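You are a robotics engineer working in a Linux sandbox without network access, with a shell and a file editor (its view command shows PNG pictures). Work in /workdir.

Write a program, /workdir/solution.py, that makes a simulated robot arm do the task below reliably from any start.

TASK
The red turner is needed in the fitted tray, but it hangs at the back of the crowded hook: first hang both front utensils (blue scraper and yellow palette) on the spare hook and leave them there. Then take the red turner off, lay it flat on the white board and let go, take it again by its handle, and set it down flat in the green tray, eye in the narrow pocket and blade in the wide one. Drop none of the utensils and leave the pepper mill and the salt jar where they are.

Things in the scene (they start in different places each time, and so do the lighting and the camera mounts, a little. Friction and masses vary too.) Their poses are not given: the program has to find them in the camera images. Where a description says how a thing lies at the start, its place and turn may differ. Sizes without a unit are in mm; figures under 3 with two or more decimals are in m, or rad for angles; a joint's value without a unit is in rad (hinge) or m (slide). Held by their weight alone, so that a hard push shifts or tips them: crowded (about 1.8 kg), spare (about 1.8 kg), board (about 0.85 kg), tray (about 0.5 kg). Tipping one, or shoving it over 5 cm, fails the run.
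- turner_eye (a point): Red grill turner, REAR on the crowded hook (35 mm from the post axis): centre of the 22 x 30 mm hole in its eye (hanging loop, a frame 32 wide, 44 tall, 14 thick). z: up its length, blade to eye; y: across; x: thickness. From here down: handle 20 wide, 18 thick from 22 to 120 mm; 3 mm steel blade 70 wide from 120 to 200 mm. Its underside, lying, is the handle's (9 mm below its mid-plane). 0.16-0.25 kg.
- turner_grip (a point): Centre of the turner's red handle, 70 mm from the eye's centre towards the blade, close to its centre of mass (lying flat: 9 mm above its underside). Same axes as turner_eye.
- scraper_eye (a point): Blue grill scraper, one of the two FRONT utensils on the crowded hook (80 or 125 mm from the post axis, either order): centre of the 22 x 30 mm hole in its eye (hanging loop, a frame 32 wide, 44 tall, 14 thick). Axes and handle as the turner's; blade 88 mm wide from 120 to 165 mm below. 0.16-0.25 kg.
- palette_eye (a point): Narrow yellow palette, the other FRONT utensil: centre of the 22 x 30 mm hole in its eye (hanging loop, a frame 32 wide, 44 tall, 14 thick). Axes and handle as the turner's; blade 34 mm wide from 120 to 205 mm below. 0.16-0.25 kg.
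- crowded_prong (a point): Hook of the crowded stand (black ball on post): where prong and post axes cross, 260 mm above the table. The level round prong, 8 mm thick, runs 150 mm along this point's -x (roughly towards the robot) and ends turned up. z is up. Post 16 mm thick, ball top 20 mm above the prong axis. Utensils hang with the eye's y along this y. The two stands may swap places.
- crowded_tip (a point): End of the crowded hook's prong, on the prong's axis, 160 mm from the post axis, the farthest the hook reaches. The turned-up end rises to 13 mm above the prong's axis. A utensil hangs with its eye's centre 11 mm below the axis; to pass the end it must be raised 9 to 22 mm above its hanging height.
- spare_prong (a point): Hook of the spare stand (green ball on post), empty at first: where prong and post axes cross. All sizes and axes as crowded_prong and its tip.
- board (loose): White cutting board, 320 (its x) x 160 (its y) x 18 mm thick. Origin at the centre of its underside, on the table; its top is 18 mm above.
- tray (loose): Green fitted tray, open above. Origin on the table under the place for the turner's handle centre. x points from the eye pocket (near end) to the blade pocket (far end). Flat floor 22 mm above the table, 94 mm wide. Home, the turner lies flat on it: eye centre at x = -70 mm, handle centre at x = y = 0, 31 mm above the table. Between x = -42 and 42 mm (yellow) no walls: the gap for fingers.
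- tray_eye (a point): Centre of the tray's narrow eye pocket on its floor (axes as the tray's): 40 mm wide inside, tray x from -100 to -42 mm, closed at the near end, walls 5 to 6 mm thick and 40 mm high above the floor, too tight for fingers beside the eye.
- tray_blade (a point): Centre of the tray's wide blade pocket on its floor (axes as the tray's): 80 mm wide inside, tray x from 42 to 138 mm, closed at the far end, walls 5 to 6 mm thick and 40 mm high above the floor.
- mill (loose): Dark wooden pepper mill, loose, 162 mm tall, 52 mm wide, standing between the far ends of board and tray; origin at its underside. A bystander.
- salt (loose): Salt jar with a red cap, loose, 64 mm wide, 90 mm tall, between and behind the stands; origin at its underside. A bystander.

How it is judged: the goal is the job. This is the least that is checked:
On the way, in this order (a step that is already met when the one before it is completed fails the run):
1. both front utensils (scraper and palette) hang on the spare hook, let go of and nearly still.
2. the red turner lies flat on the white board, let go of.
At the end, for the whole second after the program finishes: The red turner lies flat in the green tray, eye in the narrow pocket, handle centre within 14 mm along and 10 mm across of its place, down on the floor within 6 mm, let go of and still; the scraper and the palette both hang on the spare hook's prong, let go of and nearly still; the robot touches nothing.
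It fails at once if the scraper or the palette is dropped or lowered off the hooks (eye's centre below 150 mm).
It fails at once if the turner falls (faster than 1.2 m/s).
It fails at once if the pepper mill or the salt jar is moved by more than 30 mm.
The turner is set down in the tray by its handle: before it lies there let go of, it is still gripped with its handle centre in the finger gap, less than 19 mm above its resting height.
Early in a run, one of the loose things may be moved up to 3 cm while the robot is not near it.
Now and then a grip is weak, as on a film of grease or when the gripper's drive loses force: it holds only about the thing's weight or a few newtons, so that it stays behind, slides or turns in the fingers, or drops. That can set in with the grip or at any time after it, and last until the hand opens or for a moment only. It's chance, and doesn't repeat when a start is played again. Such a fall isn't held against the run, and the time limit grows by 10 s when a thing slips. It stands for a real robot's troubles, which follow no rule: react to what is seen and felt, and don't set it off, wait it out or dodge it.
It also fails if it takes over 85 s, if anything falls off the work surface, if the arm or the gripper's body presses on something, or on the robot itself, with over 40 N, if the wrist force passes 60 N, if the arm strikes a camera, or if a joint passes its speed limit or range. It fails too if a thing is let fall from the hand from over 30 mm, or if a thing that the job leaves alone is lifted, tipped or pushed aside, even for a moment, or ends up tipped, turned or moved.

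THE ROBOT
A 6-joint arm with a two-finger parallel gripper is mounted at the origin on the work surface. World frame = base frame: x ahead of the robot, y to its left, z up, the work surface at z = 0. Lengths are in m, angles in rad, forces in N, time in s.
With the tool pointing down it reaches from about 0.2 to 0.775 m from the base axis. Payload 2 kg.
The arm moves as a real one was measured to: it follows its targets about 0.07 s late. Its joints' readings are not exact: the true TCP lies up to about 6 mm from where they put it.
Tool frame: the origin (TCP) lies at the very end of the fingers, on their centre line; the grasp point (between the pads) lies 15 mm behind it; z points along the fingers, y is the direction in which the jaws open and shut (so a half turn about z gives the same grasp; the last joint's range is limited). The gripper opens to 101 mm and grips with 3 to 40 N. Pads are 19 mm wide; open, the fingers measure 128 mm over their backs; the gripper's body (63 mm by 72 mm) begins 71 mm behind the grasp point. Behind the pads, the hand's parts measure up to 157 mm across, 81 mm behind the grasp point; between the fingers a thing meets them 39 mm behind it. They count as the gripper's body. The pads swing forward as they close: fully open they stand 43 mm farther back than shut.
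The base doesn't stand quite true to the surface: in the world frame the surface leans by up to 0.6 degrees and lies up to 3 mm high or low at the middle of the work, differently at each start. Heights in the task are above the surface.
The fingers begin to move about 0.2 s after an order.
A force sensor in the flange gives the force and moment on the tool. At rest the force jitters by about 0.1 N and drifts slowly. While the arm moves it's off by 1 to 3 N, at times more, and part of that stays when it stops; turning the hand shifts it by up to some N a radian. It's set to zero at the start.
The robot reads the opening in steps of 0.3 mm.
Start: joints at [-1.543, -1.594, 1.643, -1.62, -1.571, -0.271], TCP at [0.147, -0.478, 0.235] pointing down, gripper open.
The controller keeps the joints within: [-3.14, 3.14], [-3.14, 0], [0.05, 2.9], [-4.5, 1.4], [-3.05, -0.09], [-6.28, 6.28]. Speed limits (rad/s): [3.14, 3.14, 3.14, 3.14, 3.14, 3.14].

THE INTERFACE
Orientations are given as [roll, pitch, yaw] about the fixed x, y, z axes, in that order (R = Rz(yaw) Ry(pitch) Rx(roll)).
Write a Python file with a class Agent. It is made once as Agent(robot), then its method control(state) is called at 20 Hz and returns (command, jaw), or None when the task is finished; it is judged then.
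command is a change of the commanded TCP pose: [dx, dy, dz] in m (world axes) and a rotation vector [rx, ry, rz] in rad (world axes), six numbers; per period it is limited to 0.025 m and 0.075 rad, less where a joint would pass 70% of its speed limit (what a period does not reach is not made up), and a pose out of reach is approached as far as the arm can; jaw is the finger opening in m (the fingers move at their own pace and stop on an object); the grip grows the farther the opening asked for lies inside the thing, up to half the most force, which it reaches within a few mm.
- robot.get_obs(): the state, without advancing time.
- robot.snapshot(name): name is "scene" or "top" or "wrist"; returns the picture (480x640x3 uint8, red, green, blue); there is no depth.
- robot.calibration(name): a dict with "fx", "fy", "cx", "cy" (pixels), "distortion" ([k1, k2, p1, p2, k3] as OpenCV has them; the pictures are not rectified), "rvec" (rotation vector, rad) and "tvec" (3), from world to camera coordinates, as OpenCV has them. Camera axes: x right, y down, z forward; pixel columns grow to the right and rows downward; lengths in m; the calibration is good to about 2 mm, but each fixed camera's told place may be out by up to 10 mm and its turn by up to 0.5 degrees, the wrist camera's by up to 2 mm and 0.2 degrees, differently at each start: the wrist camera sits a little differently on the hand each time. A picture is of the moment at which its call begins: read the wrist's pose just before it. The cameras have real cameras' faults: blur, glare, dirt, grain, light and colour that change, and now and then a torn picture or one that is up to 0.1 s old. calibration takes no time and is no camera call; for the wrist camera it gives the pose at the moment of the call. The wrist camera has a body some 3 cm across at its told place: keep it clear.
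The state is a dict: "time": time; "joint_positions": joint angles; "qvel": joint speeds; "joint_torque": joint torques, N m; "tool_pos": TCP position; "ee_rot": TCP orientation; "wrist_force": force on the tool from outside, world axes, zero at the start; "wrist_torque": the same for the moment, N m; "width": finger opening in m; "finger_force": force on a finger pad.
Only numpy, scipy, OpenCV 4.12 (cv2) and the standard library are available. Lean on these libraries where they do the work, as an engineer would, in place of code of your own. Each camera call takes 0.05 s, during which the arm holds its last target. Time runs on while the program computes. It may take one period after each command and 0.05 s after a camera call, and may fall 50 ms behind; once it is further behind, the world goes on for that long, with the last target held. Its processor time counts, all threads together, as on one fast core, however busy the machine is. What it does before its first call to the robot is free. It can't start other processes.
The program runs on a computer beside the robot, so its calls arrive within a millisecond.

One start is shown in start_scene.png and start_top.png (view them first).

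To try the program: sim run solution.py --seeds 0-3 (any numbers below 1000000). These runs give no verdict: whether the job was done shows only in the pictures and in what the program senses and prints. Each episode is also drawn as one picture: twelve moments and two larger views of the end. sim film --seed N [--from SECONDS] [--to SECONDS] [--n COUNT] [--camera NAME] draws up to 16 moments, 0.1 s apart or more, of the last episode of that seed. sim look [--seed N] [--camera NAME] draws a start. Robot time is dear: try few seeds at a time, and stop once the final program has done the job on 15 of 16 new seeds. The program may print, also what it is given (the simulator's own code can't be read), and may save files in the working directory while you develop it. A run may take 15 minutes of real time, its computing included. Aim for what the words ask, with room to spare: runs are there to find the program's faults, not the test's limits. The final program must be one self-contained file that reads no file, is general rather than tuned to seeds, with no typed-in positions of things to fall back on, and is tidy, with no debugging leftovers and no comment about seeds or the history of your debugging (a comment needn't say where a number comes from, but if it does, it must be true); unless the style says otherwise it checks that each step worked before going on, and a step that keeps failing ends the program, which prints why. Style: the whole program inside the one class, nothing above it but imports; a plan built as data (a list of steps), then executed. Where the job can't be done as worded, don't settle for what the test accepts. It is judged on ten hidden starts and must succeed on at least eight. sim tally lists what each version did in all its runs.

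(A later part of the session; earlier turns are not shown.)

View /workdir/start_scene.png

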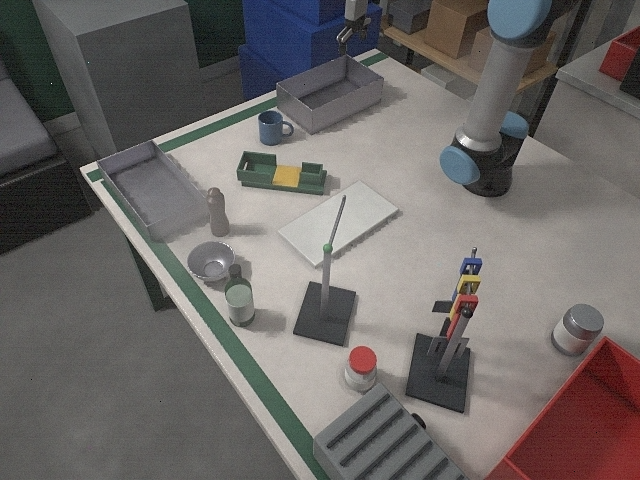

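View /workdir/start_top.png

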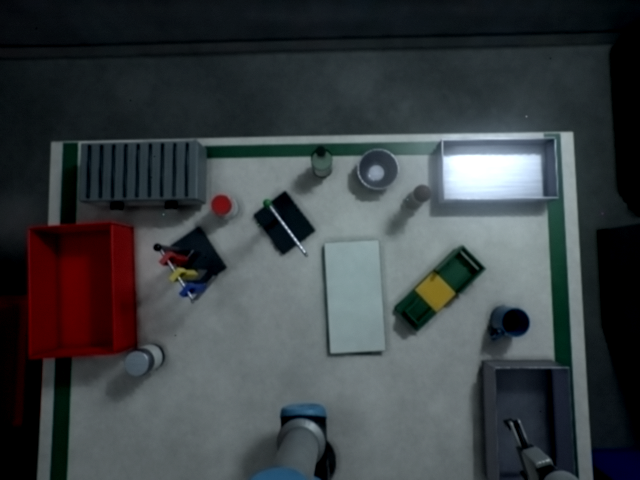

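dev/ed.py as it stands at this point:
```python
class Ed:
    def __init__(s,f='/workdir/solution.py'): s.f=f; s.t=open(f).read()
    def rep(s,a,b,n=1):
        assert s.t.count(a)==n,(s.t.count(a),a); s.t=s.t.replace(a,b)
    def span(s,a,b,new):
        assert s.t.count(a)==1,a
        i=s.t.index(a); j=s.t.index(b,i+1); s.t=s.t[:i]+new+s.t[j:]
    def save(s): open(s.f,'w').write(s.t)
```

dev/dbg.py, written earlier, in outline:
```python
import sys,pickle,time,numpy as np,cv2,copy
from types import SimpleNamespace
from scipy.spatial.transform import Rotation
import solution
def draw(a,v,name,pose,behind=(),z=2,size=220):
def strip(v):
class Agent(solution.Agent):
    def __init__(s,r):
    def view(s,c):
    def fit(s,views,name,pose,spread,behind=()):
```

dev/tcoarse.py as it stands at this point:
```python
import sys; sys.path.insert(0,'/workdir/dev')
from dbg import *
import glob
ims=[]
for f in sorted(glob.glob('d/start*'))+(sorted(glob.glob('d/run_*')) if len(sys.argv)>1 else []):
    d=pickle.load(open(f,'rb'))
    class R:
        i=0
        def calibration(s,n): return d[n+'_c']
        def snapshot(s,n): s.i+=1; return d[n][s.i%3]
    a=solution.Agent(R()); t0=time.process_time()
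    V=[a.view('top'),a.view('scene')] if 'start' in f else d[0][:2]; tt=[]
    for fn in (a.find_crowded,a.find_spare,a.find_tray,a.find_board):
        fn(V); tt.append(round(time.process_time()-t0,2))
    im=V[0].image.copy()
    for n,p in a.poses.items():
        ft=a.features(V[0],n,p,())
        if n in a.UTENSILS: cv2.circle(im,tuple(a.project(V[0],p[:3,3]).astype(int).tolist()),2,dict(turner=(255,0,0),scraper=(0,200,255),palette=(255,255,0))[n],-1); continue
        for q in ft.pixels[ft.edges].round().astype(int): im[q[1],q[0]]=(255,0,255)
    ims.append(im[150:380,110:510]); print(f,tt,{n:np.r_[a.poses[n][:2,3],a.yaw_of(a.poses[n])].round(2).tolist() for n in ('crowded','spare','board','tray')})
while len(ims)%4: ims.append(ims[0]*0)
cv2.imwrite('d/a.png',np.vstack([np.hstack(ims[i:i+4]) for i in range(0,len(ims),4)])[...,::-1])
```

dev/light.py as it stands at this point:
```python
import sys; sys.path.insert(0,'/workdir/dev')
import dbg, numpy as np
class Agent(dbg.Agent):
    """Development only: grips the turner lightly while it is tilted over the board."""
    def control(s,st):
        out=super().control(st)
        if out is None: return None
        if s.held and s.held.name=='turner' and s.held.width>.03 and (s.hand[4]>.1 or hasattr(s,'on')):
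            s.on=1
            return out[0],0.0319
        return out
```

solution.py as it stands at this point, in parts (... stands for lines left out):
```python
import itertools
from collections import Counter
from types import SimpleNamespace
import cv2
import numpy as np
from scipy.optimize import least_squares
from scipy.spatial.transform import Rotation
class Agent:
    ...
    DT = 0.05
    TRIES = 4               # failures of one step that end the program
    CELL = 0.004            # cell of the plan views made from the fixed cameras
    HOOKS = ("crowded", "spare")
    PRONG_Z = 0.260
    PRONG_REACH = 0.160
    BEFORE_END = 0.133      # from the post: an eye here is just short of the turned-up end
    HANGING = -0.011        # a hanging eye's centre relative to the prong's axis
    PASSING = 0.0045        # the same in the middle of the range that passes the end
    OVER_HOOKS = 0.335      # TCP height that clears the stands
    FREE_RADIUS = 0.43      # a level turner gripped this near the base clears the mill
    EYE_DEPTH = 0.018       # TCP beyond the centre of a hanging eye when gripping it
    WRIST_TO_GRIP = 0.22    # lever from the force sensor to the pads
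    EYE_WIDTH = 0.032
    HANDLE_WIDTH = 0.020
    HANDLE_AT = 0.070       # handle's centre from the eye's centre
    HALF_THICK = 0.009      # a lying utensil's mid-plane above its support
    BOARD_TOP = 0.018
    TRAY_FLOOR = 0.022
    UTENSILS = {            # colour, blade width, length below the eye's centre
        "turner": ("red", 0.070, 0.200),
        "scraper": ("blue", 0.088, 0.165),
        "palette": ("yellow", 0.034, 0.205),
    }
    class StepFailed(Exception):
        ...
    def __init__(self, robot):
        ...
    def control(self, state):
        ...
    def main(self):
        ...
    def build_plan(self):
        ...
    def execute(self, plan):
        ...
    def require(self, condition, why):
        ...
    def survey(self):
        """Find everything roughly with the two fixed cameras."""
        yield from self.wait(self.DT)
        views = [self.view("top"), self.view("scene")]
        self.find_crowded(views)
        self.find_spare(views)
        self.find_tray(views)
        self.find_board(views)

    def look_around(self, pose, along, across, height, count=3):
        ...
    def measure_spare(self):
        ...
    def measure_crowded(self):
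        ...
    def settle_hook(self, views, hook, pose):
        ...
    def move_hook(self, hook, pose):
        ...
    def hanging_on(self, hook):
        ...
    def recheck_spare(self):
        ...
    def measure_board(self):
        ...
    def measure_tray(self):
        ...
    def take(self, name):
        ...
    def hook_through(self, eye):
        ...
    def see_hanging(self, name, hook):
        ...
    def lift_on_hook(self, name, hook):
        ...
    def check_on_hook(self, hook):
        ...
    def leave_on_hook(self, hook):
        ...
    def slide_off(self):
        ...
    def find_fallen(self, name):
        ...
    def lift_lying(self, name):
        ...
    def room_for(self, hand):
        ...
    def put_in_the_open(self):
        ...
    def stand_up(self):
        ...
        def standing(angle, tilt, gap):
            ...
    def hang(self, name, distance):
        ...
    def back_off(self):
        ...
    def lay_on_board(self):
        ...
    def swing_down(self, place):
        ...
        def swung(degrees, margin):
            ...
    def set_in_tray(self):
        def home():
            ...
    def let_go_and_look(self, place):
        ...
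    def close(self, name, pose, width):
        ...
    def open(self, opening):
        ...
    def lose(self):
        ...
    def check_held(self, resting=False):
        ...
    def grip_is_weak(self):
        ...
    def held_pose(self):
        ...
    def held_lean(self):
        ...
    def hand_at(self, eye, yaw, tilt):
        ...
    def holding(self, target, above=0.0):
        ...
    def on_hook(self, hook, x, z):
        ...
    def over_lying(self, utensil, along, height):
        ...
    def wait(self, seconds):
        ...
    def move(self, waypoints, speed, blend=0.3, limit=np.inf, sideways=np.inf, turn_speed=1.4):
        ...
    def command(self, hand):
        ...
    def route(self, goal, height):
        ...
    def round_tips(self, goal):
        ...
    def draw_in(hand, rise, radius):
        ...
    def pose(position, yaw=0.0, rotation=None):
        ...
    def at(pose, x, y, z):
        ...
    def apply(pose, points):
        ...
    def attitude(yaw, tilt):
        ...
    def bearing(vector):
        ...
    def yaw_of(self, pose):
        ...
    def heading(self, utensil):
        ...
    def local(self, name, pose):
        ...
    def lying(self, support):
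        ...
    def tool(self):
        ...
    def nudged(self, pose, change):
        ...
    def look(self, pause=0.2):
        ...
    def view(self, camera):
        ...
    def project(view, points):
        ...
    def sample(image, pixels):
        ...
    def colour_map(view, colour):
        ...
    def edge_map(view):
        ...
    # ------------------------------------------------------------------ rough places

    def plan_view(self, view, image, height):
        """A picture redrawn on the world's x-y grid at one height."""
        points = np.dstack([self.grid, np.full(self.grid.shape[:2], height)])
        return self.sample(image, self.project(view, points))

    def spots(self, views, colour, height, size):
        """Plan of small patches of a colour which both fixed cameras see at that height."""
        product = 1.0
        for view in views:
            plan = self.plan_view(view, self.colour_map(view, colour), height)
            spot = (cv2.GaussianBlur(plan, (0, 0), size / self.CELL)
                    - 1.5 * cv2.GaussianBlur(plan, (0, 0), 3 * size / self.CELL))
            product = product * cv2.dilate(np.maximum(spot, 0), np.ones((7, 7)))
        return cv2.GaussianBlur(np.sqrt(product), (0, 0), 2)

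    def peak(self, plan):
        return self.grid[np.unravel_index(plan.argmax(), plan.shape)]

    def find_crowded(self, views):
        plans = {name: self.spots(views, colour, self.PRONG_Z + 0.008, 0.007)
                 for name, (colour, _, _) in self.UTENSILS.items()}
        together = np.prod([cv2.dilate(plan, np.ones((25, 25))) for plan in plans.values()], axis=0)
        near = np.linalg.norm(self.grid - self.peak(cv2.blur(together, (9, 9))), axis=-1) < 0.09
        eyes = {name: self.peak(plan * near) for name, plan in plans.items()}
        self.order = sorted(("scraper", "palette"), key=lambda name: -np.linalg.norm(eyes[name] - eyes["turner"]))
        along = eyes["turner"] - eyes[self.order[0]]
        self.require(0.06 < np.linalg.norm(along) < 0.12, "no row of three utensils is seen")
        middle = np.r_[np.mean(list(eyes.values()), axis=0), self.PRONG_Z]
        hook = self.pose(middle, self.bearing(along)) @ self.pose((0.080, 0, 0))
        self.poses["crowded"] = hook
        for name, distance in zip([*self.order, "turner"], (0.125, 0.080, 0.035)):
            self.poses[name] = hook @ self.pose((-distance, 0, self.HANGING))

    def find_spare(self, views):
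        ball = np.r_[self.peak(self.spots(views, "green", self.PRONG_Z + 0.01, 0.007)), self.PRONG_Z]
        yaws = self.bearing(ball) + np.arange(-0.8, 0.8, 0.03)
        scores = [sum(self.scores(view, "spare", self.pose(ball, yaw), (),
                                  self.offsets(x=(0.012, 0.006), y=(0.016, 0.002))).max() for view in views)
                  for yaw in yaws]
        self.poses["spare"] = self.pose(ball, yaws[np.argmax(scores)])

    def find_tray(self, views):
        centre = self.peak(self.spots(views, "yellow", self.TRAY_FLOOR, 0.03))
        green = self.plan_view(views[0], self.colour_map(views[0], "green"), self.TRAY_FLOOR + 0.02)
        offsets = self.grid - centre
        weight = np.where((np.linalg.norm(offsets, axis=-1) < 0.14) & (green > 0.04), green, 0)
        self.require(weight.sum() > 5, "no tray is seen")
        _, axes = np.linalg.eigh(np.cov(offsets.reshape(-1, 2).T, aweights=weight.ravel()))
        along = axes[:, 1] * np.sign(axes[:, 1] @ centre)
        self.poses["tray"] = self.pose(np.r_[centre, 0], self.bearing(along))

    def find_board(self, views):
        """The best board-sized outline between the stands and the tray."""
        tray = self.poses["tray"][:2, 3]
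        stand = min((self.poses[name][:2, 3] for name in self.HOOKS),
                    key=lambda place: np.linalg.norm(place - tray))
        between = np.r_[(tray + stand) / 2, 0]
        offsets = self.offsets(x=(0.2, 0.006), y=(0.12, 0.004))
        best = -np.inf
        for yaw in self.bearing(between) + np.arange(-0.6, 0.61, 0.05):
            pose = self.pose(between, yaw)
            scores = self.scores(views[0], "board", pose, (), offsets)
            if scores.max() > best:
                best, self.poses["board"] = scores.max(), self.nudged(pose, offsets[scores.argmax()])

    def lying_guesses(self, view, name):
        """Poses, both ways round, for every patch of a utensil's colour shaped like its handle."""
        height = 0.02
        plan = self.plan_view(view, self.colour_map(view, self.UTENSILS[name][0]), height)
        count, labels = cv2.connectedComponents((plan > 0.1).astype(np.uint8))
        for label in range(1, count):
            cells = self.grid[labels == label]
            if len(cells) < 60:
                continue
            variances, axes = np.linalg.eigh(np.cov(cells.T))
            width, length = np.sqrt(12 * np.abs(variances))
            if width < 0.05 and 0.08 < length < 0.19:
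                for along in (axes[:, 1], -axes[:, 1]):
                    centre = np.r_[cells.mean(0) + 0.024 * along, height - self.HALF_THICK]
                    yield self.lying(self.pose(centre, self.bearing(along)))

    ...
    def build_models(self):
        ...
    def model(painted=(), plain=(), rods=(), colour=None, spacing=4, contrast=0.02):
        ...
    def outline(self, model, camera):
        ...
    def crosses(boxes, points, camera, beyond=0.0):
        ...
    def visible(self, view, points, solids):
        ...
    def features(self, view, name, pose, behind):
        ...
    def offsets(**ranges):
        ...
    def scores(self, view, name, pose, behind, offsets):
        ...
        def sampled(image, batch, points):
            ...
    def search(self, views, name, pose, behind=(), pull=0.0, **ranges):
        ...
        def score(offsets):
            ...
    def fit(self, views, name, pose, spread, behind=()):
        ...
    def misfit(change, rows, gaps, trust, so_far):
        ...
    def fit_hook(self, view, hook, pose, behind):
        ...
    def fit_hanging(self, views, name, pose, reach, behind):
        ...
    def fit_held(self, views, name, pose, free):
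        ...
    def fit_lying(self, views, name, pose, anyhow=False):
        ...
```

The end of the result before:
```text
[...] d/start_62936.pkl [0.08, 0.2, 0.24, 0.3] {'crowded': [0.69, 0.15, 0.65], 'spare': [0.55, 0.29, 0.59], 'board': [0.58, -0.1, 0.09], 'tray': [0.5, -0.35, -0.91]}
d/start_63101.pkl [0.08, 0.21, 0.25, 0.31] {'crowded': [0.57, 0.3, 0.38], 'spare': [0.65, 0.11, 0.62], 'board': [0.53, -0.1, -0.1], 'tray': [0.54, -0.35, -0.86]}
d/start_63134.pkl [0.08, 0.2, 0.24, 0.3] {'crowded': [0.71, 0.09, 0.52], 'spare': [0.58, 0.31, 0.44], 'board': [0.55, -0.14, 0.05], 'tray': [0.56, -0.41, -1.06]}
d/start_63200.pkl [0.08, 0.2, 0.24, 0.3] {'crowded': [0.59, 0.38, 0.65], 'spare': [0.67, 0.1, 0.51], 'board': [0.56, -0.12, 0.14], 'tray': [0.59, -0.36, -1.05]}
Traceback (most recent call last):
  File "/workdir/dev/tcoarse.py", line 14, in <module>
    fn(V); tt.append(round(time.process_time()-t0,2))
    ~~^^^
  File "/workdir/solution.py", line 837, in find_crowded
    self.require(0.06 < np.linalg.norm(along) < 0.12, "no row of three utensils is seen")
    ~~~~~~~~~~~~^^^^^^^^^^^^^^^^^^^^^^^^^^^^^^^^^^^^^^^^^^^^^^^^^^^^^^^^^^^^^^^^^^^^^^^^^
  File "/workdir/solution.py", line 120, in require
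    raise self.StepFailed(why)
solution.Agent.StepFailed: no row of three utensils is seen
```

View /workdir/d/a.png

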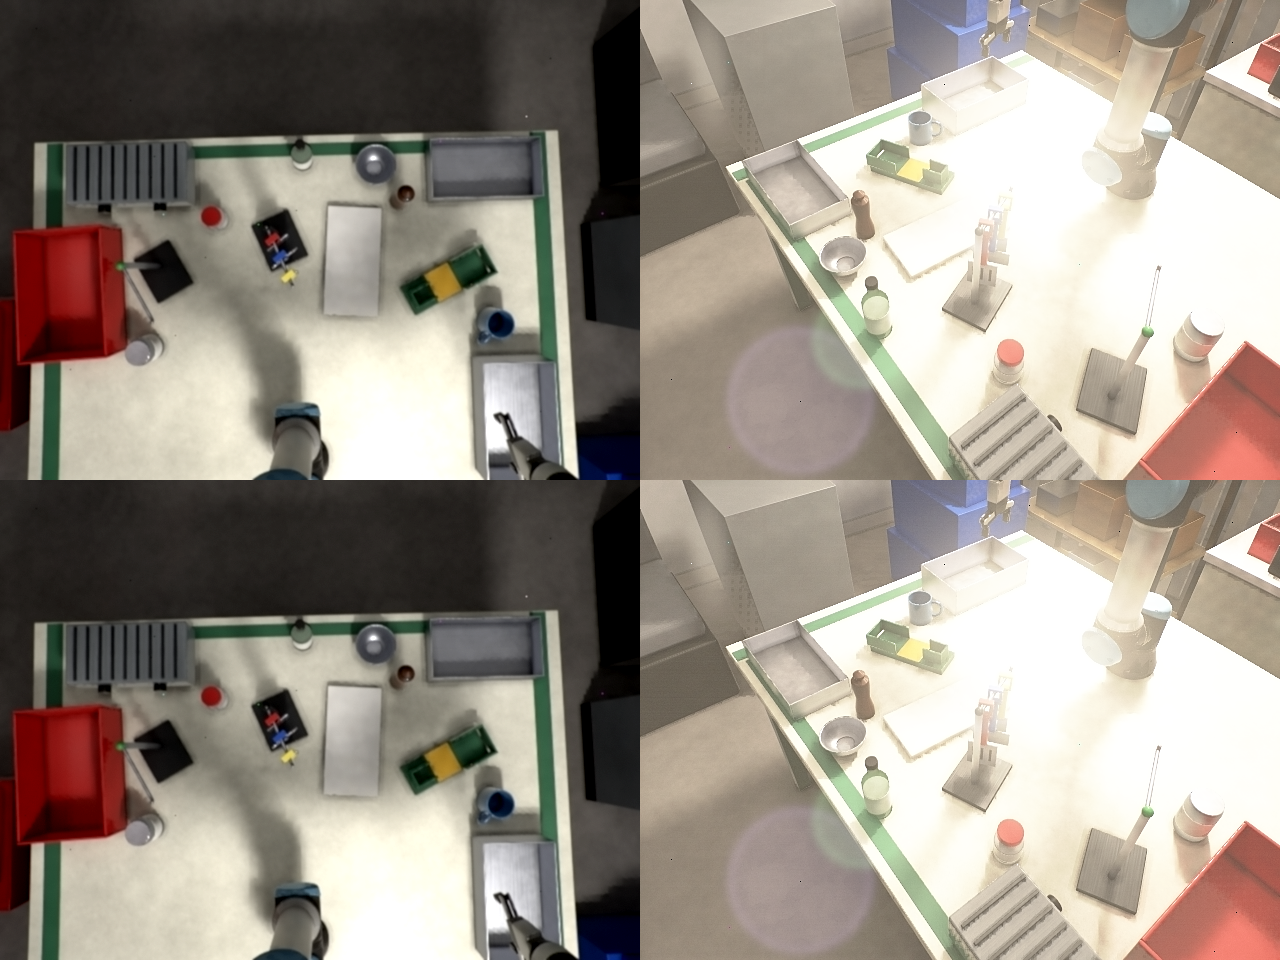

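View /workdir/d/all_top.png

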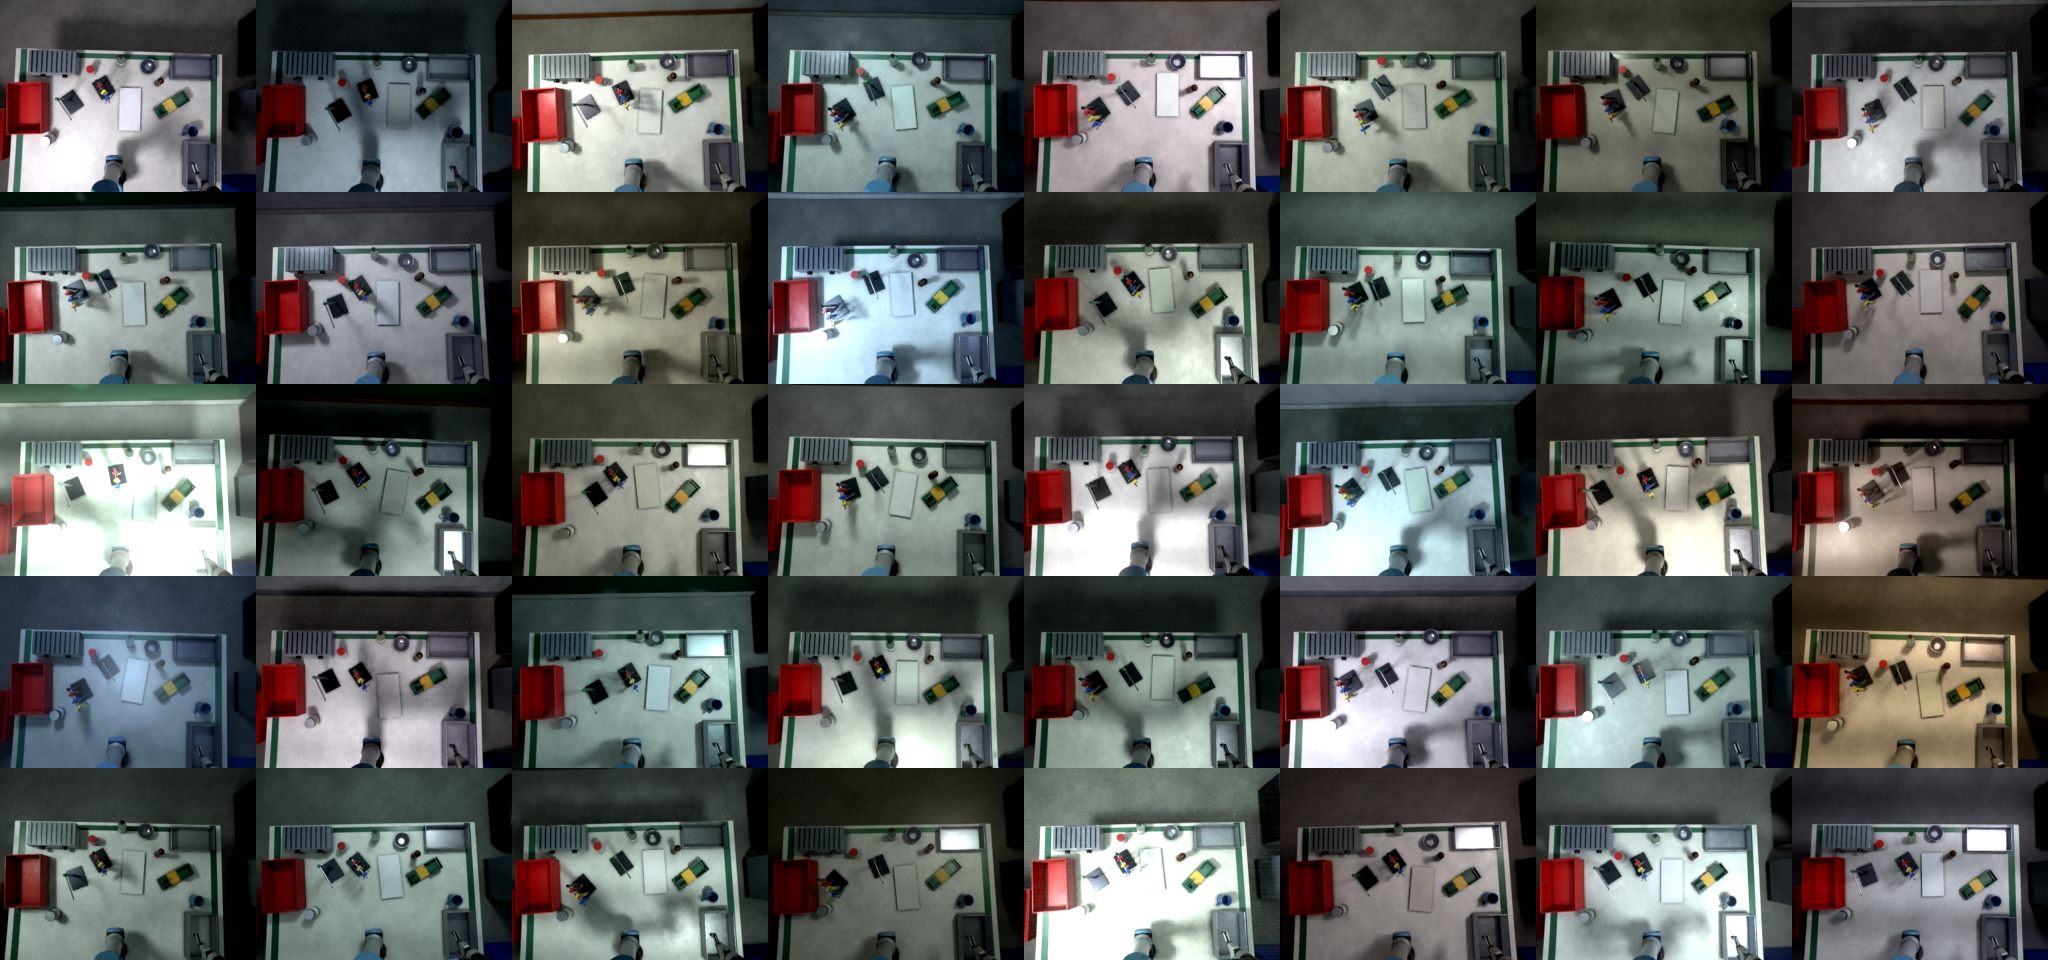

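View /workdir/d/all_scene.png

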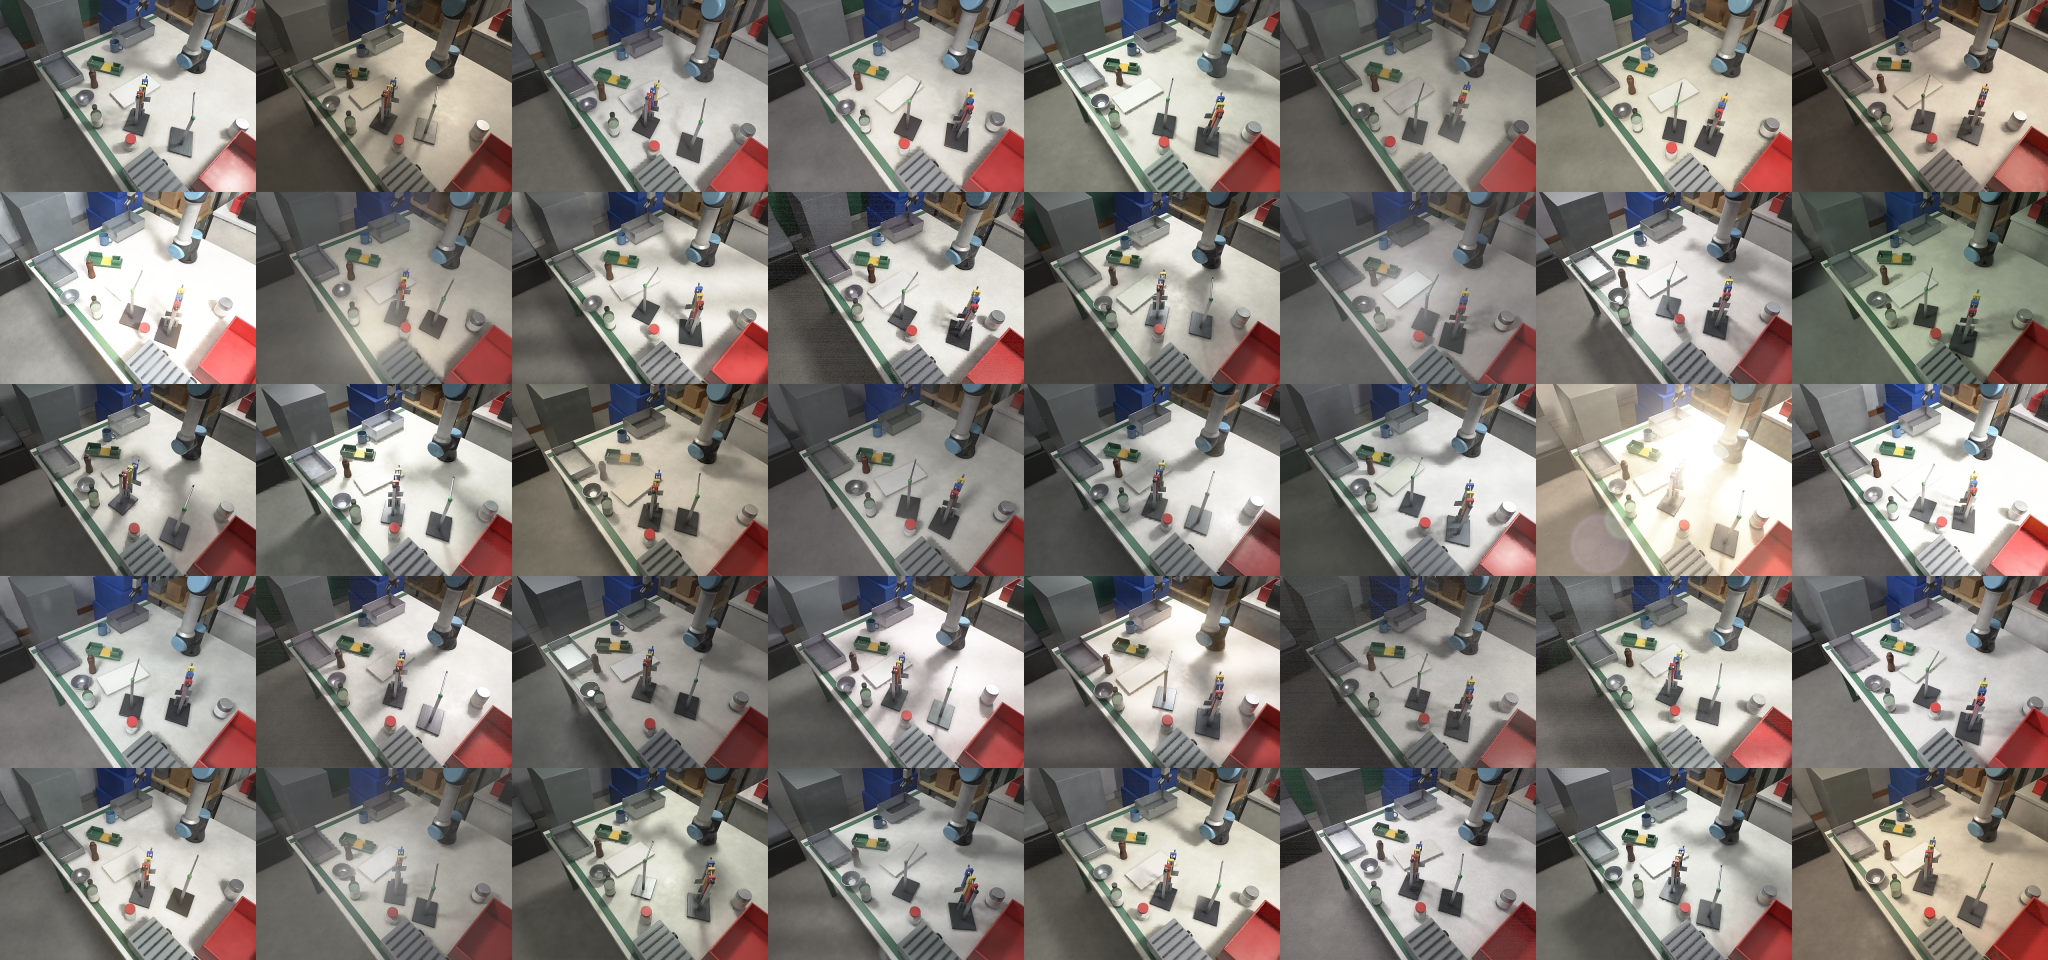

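```bash
cd /workdir && cp solution.py dev/v_200.py && cat > dev/e1.py <<'E'
import sys; sys.path.insert(0,'dev')
from ed import Ed
e=Ed()
e.span('    def spots(self','    def lying_guesses','''    def spots(self, views, colour, height, size):
        """Plan of small patches of a colour at a height; those that only one camera sees count less."""
        product = 1.0
        for view in views:
            plan = self.plan_view(view, self.colour_map(view, colour), height)
            spot = (cv2.GaussianBlur(plan, (0, 0), size / self.CELL)
                    - 1.5 * cv2.GaussianBlur(plan, (0, 0), 3 * size / self.CELL))
            product = product * (cv2.dilate(np.maximum(spot, 0), np.ones((7, 7))) + self.UNSEEN)
        return cv2.GaussianBlur(np.sqrt(product) - self.UNSEEN, (0, 0), 2)

    def peaks(self, plan, count):
        """The places of a plan's highest summits within the arm's reach."""
        summits = plan * (plan == cv2.dilate(plan, np.ones((11, 11)))) * (np.linalg.norm(self.grid, axis=-1) < 0.8)
        return self.grid.reshape(-1, 2)[np.argsort(-summits.ravel())[:count]]

    def find_crowded(self, views):
        """The best row of the three utensils' colours, red at the back."""
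        plans = {name: self.spots(views, colour, self.PRONG_Z + 0.008, 0.007)
                 for name, (colour, _, _) in self.UTENSILS.items()}
        distances = (0.125, 0.080, 0.035)
        rows = []
        for order, yaw in itertools.product(itertools.permutations(("scraper", "palette")), np.arange(-1.5, 1.5, 0.06)):
            plan = 1.0
            for name, distance in zip([*order, "turner"], distances):
                shift = distance / self.CELL * np.array([np.sin(yaw), np.cos(yaw)])
                plan = plan * cv2.warpAffine(plans[name], np.c_[np.eye(2), shift], plans[name].shape[::-1])
            rows.append((plan.max(), plan.argmax(), yaw, order))
        strength, cell, yaw, self.order = max(rows)
        self.require(np.cbrt(strength) > self.UNSEEN, "no row of three utensils is seen")
        self.poses["crowded"] = self.pose(np.r_[self.grid.reshape(-1, 2)[cell], self.PRONG_Z], yaw)
        for name, distance in zip([*self.order, "turner"], distances):
            self.poses[name] = self.poses["crowded"] @ self.pose((-distance, 0, self.HANGING))

    def find_spare(self, views):
        """Of the green patches at the right height, the one with a prong towards the robot."""
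        offsets = self.offsets(x=(0.012, 0.006), y=(0.016, 0.002))

        def score(pose):
            return sum(self.scores(view, "spare", pose, (), offsets).max() for view in views)

        balls = self.peaks(self.spots(views, "green", self.PRONG_Z + 0.01, 0.007), 4)
        rough = max((self.pose(np.r_[ball, self.PRONG_Z], self.bearing(ball) + turn)
                     for ball in balls for turn in np.arange(-0.8, 0.81, 0.08)), key=score)
        self.poses["spare"] = max((rough @ self.pose((0, 0, 0), turn) for turn in np.arange(-0.09, 0.1, 0.03)),
                                  key=score)

    def find_tray(self, views):
        centre, = self.peaks(self.spots(views, "yellow", self.TRAY_FLOOR, 0.03), 1)
        offsets = self.offsets(x=(0.02, 0.005), y=(0.02, 0.004))
        self.poses["tray"] = max((self.pose(np.r_[centre, 0], self.bearing(centre) + turn)
                                  for turn in np.arange(-1.0, 1.01, 0.07)),
                                 key=lambda pose: sum(self.scores(view, "tray", pose, (), offsets).max()
                                                      for view in views))

    def find_board(self, views):
        """The best board-sized outline between the stands and the tray."""
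        tray = self.poses["tray"][:2, 3]
        stand = min((self.poses[name][:2, 3] for name in self.HOOKS),
                    key=lambda place: np.linalg.norm(place - tray))
        between = np.r_[(tray + stand) / 2, 0]
        offsets = self.offsets(x=(0.2, 0.006), y=(0.12, 0.004))
        best = -np.inf
        for view, turn in itertools.product(views, np.arange(-0.6, 0.61, 0.05)):
            pose = self.pose(between, self.bearing(between) + turn)
            scores = self.scores(view, "board", pose, (), offsets)
            if scores.max() > best:
                best, self.poses["board"] = scores.max(), self.nudged(pose, offsets[scores.argmax()])

''')
e.rep('''    HOOKS = (''','''    UNSEEN = 0.01           # strength allowed to a patch that one camera misses, as in glare
    HOOKS = (''')
e.save()
E
python3 dev/e1.py
cat > dev/tglare.py <<'E'
import sys; sys.path.insert(0,'/workdir/dev')
from dbg import *
import glob, importlib
from multiprocessing import Pool
import v_200
def veil(im,c,s,amp):
    yy,xx=np.mgrid[:480,:640]
    g=amp*(0.25+0.75*np.exp(-((xx-c[0])**2+(yy-c[1])**2)/2/s**2))[...,None]*np.array([1,.93,.8])
    return (255*np.clip((im/255.)**2.2*1.3+g,0,1)**(1/2.2)).astype(np.uint8)
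def run(mod,d,mode):
    class R:
        i=0
        def calibration(s,n): return d[n+'_c']
        def snapshot(s,n):
            s.i+=1; im=d[n][s.i%3]
            if mode==n+'0': return im*0+200
            if mode==n+'G': return veil(im,(300,260) if n=='top' else (380,200),170,0.85)
            return im
    a=mod.Agent(R()); V=[a.view('top'),a.view('scene')]; t0=time.process_time()
    for fn in (a.find_crowded,a.find_spare,a.find_tray,a.find_board):
        try: fn(V)
        except Exception as ex: return None,str(ex),0
    return {n:np.r_[a.poses[n][:2,3],a.yaw_of(a.poses[n])] for n in ('crowded','spare','board','tray')},tuple(a.order),time.process_time()-t0
def job(f):
    d=pickle.load(open(f,'rb')); ref,o,_=run(v_200,d,'')
    if ref is None: ref,o,_=run(solution,d,'')
    out={}
    for m in sys.argv[1].split(','):
        p,oo,t=run(solution,d,m)
        out[m]=(None,oo,0) if p is None else ({n:(np.hypot(*(p[n]-ref[n])[:2]),abs((p[n]-ref[n])[2])) for n in p},oo==o,t)
    return f,out
if __name__=='__main__':
    res=Pool(4).map(job,sorted(glob.glob('d/start*')))
    for m in sys.argv[1].split(','):
        print('==',m,'time',np.mean([o[m][2] for f,o in res]).round(2))
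        for n in ('crowded','spare','board','tray'):
            E=np.array([o[m][0][n] for f,o in res if o[m][0]]); print('  ',n,np.percentile(E,[50,90],axis=0).T.round(3).tolist(),[(f[8:13],np.round(o[m][0][n],2).tolist()) for f,o in res if o[m][0] and (o[m][0][n][0]>0.025 or o[m][0][n][1]>0.18)][:8])
        print('   other',[(f[8:13],o[m][1]) for f,o in res if o[m][1] is not True])
E
nproc; OMP_NUM_THREADS=1 python3 dev/tglare.py n,sceneG,topG,scene0,top0
```

```text
4
== n time 0.79
   crowded [[0.003, 0.005], [0.024, 0.056]] []
   spare [[0.0, 0.0], [0.01, 0.02]] []
   board [[0.0, 0.003], [0.0, 0.003]] []
   tray [[0.0, 0.0], [0.041, 0.083]] []
   other []
== sceneG time 0.79
   crowded [[0.004, 0.01], [0.028, 0.061]] []
   spare [[0.004, 0.006], [0.012, 0.117]] [('62441', [0.51, 1.14]), ('62637', [0.53, 1.39]), ('62654', [0.48, 1.42]), ('64916', [0.0, 0.67])]
   board [[0.002, 0.005], [0.004, 0.047]] [('62441', [0.29, 0.74]), ('62654', [0.3, 0.95])]
   tray [[0.004, 0.014], [0.033, 0.078]] [('62922', [0.03, 0.03])]
   other []
== topG time 0.78
   crowded [[0.003, 0.007], [0.025, 0.064]] []
   spare [[0.004, 0.004], [0.01, 0.023]] []
   board [[0.013, 0.024], [0.003, 0.047]] [('61683', [0.04, 0.29]), ('63563', [0.03, 0.0]), ('64914', [0.03, 0.0])]
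   tray [[0.004, 0.006], [0.054, 0.092]] []
   other [('63250', 'no row of three utensils is seen')]
== scene0 time 0.79
   crowded [[0.009, 0.018], [0.025, 0.075]] []
   spare [[0.006, 0.013], [0.011, 0.481]] [('61214', [0.56, 1.35]), ('62637', [0.53, 1.36]), ('63250', [0.01, 0.44]), ('63698', [0.7, 1.25]), ('64916', [0.01, 0.81])]
   board [[0.003, 0.005], [0.009, 0.036]] [('63698', [0.26, 1.04])]
   tray [[0.009, 0.014], [0.037, 0.091]] []
   other []
== top0 time 0.77
   crowded [[0.007, 0.013], [0.035, 0.076]] []
   spare [[0.006, 0.012], [0.009, 0.023]] []
   board [[0.013, 0.026], [0.009, 0.043]] [('61338', [0.03, 0.01]), ('61683', [0.04, 0.25]), ('62936', [0.03, 0.01]), ('63563', [0.03, 0.01]), ('64914', [0.03, 0.02])]
   tray [[0.006, 0.013], [0.061, 0.091]] []
   other [('63250', 'no row of three utensils is seen')]
```

```bash
cd /workdir && cat > dev/e2.py <<'E'
import sys; sys.path.insert(0,'dev')
from ed import Ed
e=Ed()
e.rep('''        self.find_spare(views)
        self.find_tray(views)
''','''        self.find_tray(views)
        self.find_spare(views)
''')
e.rep('''"""Of the green patches at the right height, the one with a prong towards the robot."""''','''"""Of the green patches away from the tray, the one with a prong towards the robot."""''')
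e.rep('''        balls = self.peaks(self.spots(views, "green", self.PRONG_Z + 0.01, 0.007), 4)
''','''        away = np.linalg.norm(self.grid - self.poses["tray"][:2, 3], axis=-1) > 0.28
        balls = self.peaks(self.spots(views, "green", self.PRONG_Z + 0.01, 0.007) * away, 3)
''')
i=e.t.index('    def find_spare'); j=e.t.index('    def find_tray'); k=e.t.index('    def find_board')
e.t=e.t[:i]+e.t[j:k]+e.t[i:j]+e.t[k:]
e.rep('''    def find_tray(self, views):
''','''    def find_tray(self, views):
        """The yellow finger gap gives the tray's place, its outline its turn."""
''')
e.save()
E
python3 dev/e2.py; sed -i 's/a.find_spare,a.find_tray/a.find_tray,a.find_spare/' dev/tglare.py dev/tcoarse.py
OMP_NUM_THREADS=1 python3 dev/tglare.py n,sceneG,topG,scene0 | grep -v -e crowded -e tray; OMP_NUM_THREADS=1 python3 dev/tcoarse.py | tail -18 | cut -c1-220; awk 'length>120' solution.py
```

View /workdir/d/a.png

```text
== n time 0.82
   spare [[0.0, 0.0], [0.01, 0.02]] []
   board [[0.0, 0.003], [0.0, 0.003]] []
   other []
== sceneG time 0.8
   spare [[0.004, 0.004], [0.011, 0.042]] [('62637', [0.53, 1.39]), ('64916', [0.0, 0.67])]
   board [[0.002, 0.005], [0.004, 0.041]] []
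   other []
== topG time 0.78
   spare [[0.004, 0.004], [0.01, 0.023]] []
   board [[0.013, 0.024], [0.003, 0.047]] [('61683', [0.04, 0.29]), ('63563', [0.03, 0.0]), ('64914', [0.03, 0.0])]
   other [('63250', 'no row of three utensils is seen')]
== scene0 time 0.79
   spare [[0.006, 0.012], [0.01, 0.203]] [('61214', [0.56, 1.35]), ('62637', [0.53, 1.36]), ('63250', [0.01, 0.44]), ('64916', [0.01, 0.81])]
   board [[0.002, 0.004], [0.009, 0.034]] []
   other []
d/start_63250.pkl [0.15, 0.43, 0.57, 0.73] {'crowded': [0.65, 0.08, 0.48], 'spare': [0.57, 0.42, 0.5], 'board': [0.57, -0.14, -0.08], 'tray': [0.51, -0.42, -1.13]}
d/start_63260.pkl [0.15, 0.41, 0.56, 0.7] {'crowded': [0.57, 0.3, 0.66], 'spare': [0.7, 0.1, 0.47], 'board': [0.56, -0.1, 0.05], 'tray': [0.5, -0.42, -0.93]}
d/start_63416.pkl [0.15, 0.42, 0.56, 0.7] {'crowded': [0.5, 0.3, 0.48], 'spare': [0.69, 0.11, 0.64], 'board': [0.57, -0.1, -0.16], 'tray': [0.52, -0.37, -0.92]}
d/start_63549.pkl [0.15, 0.42, 0.56, 0.71] {'crowded': [0.64, 0.12, 0.66], 'spare': [0.59, 0.35, 0.48], 'board': [0.46, -0.11, 0.08], 'tray': [0.57, -0.38, -1.1]}
d/start_63563.pkl [0.14, 0.4, 0.54, 0.68] {'crowded': [0.64, 0.04, 0.54], 'spare': [0.52, 0.28, 0.5], 'board': [0.51, -0.18, -0.1], 'tray': [0.53, -0.41, -0.81]}
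d/start_63698.pkl [0.15, 0.42, 0.58, 0.74] {'crowded': [0.7, 0.08, 0.42], 'spare': [0.57, 0.33, 0.42], 'board': [0.55, -0.13, -0.04], 'tray': [0.5, -0.38, -1.01]}
d/start_63763.pkl [0.15, 0.43, 0.56, 0.71] {'crowded': [0.57, 0.38, 0.6], 'spare': [0.63, 0.11, 0.58], 'board': [0.6, -0.12, -0.02], 'tray': [0.5, -0.37, -1.15]}
d/start_63859.pkl [0.15, 0.41, 0.56, 0.7] {'crowded': [0.58, 0.36, 0.54], 'spare': [0.63, 0.1, 0.55], 'board': [0.51, -0.14, -0.13], 'tray': [0.49, -0.36, -0.8]}
d/start_63967.pkl [0.14, 0.4, 0.53, 0.67] {'crowded': [0.66, 0.08, 0.42], 'spare': [0.55, 0.31, 0.59], 'board': [0.49, -0.16, 0.02], 'tray': [0.52, -0.41, -0.9]}
d/start_63999.pkl [0.14, 0.39, 0.51, 0.65] {'crowded': [0.61, 0.36, 0.54], 'spare': [0.65, 0.07, 0.43], 'board': [0.49, -0.14, 0.12], 'tray': [0.5, -0.4, -1.11]}
d/start_64150.pkl [0.15, 0.41, 0.54, 0.69] {'crowded': [0.68, 0.14, 0.48], 'spare': [0.54, 0.32, 0.4], 'board': [0.58, -0.11, -0.05], 'tray': [0.55, -0.4, -1.07]}
d/start_64361.pkl [0.15, 0.42, 0.56, 0.73] {'crowded': [0.66, 0.13, 0.66], 'spare': [0.62, 0.33, 0.54], 'board': [0.55, -0.11, 0.06], 'tray': [0.57, -0.36, -1.08]}
d/start_64795.pkl [0.15, 0.43, 0.57, 0.72] {'crowded': [0.51, 0.36, 0.72], 'spare': [0.66, 0.08, 0.59], 'board': [0.59, -0.18, 0.02], 'tray': [0.54, -0.42, -0.96]}
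d/start_64914.pkl [0.15, 0.42, 0.55, 0.7] {'crowded': [0.54, 0.4, 0.78], 'spare': [0.66, 0.07, 0.37], 'board': [0.48, -0.15, 0.09], 'tray': [0.56, -0.4, -0.92]}
d/start_64916.pkl [0.15, 0.43, 0.58, 0.73] {'crowded': [0.69, 0.15, 0.48], 'spare': [0.56, 0.36, 0.55], 'board': [0.6, -0.06, 0.06], 'tray': [0.53, -0.39, -0.79]}
d/start_65043.pkl [0.15, 0.42, 0.56, 0.71] {'crowded': [0.69, 0.08, 0.6], 'spare': [0.57, 0.28, 0.62], 'board': [0.46, -0.12, -0.12], 'tray': [0.5, -0.4, -1.04]}
d/start_65299.pkl [0.15, 0.42, 0.57, 0.72] {'crowded': [0.66, 0.12, 0.54], 'spare': [0.61, 0.34, 0.59], 'board': [0.53, -0.12, -0.03], 'tray': [0.53, -0.4, -0.94]}
d/start_65368.pkl [0.15, 0.43, 0.57, 0.72] {'crowded': [0.66, 0.07, 0.6], 'spare': [0.58, 0.36, 0.4], 'board': [0.58, -0.14, 0.02], 'tray': [0.5, -0.46, -0.98]}
```

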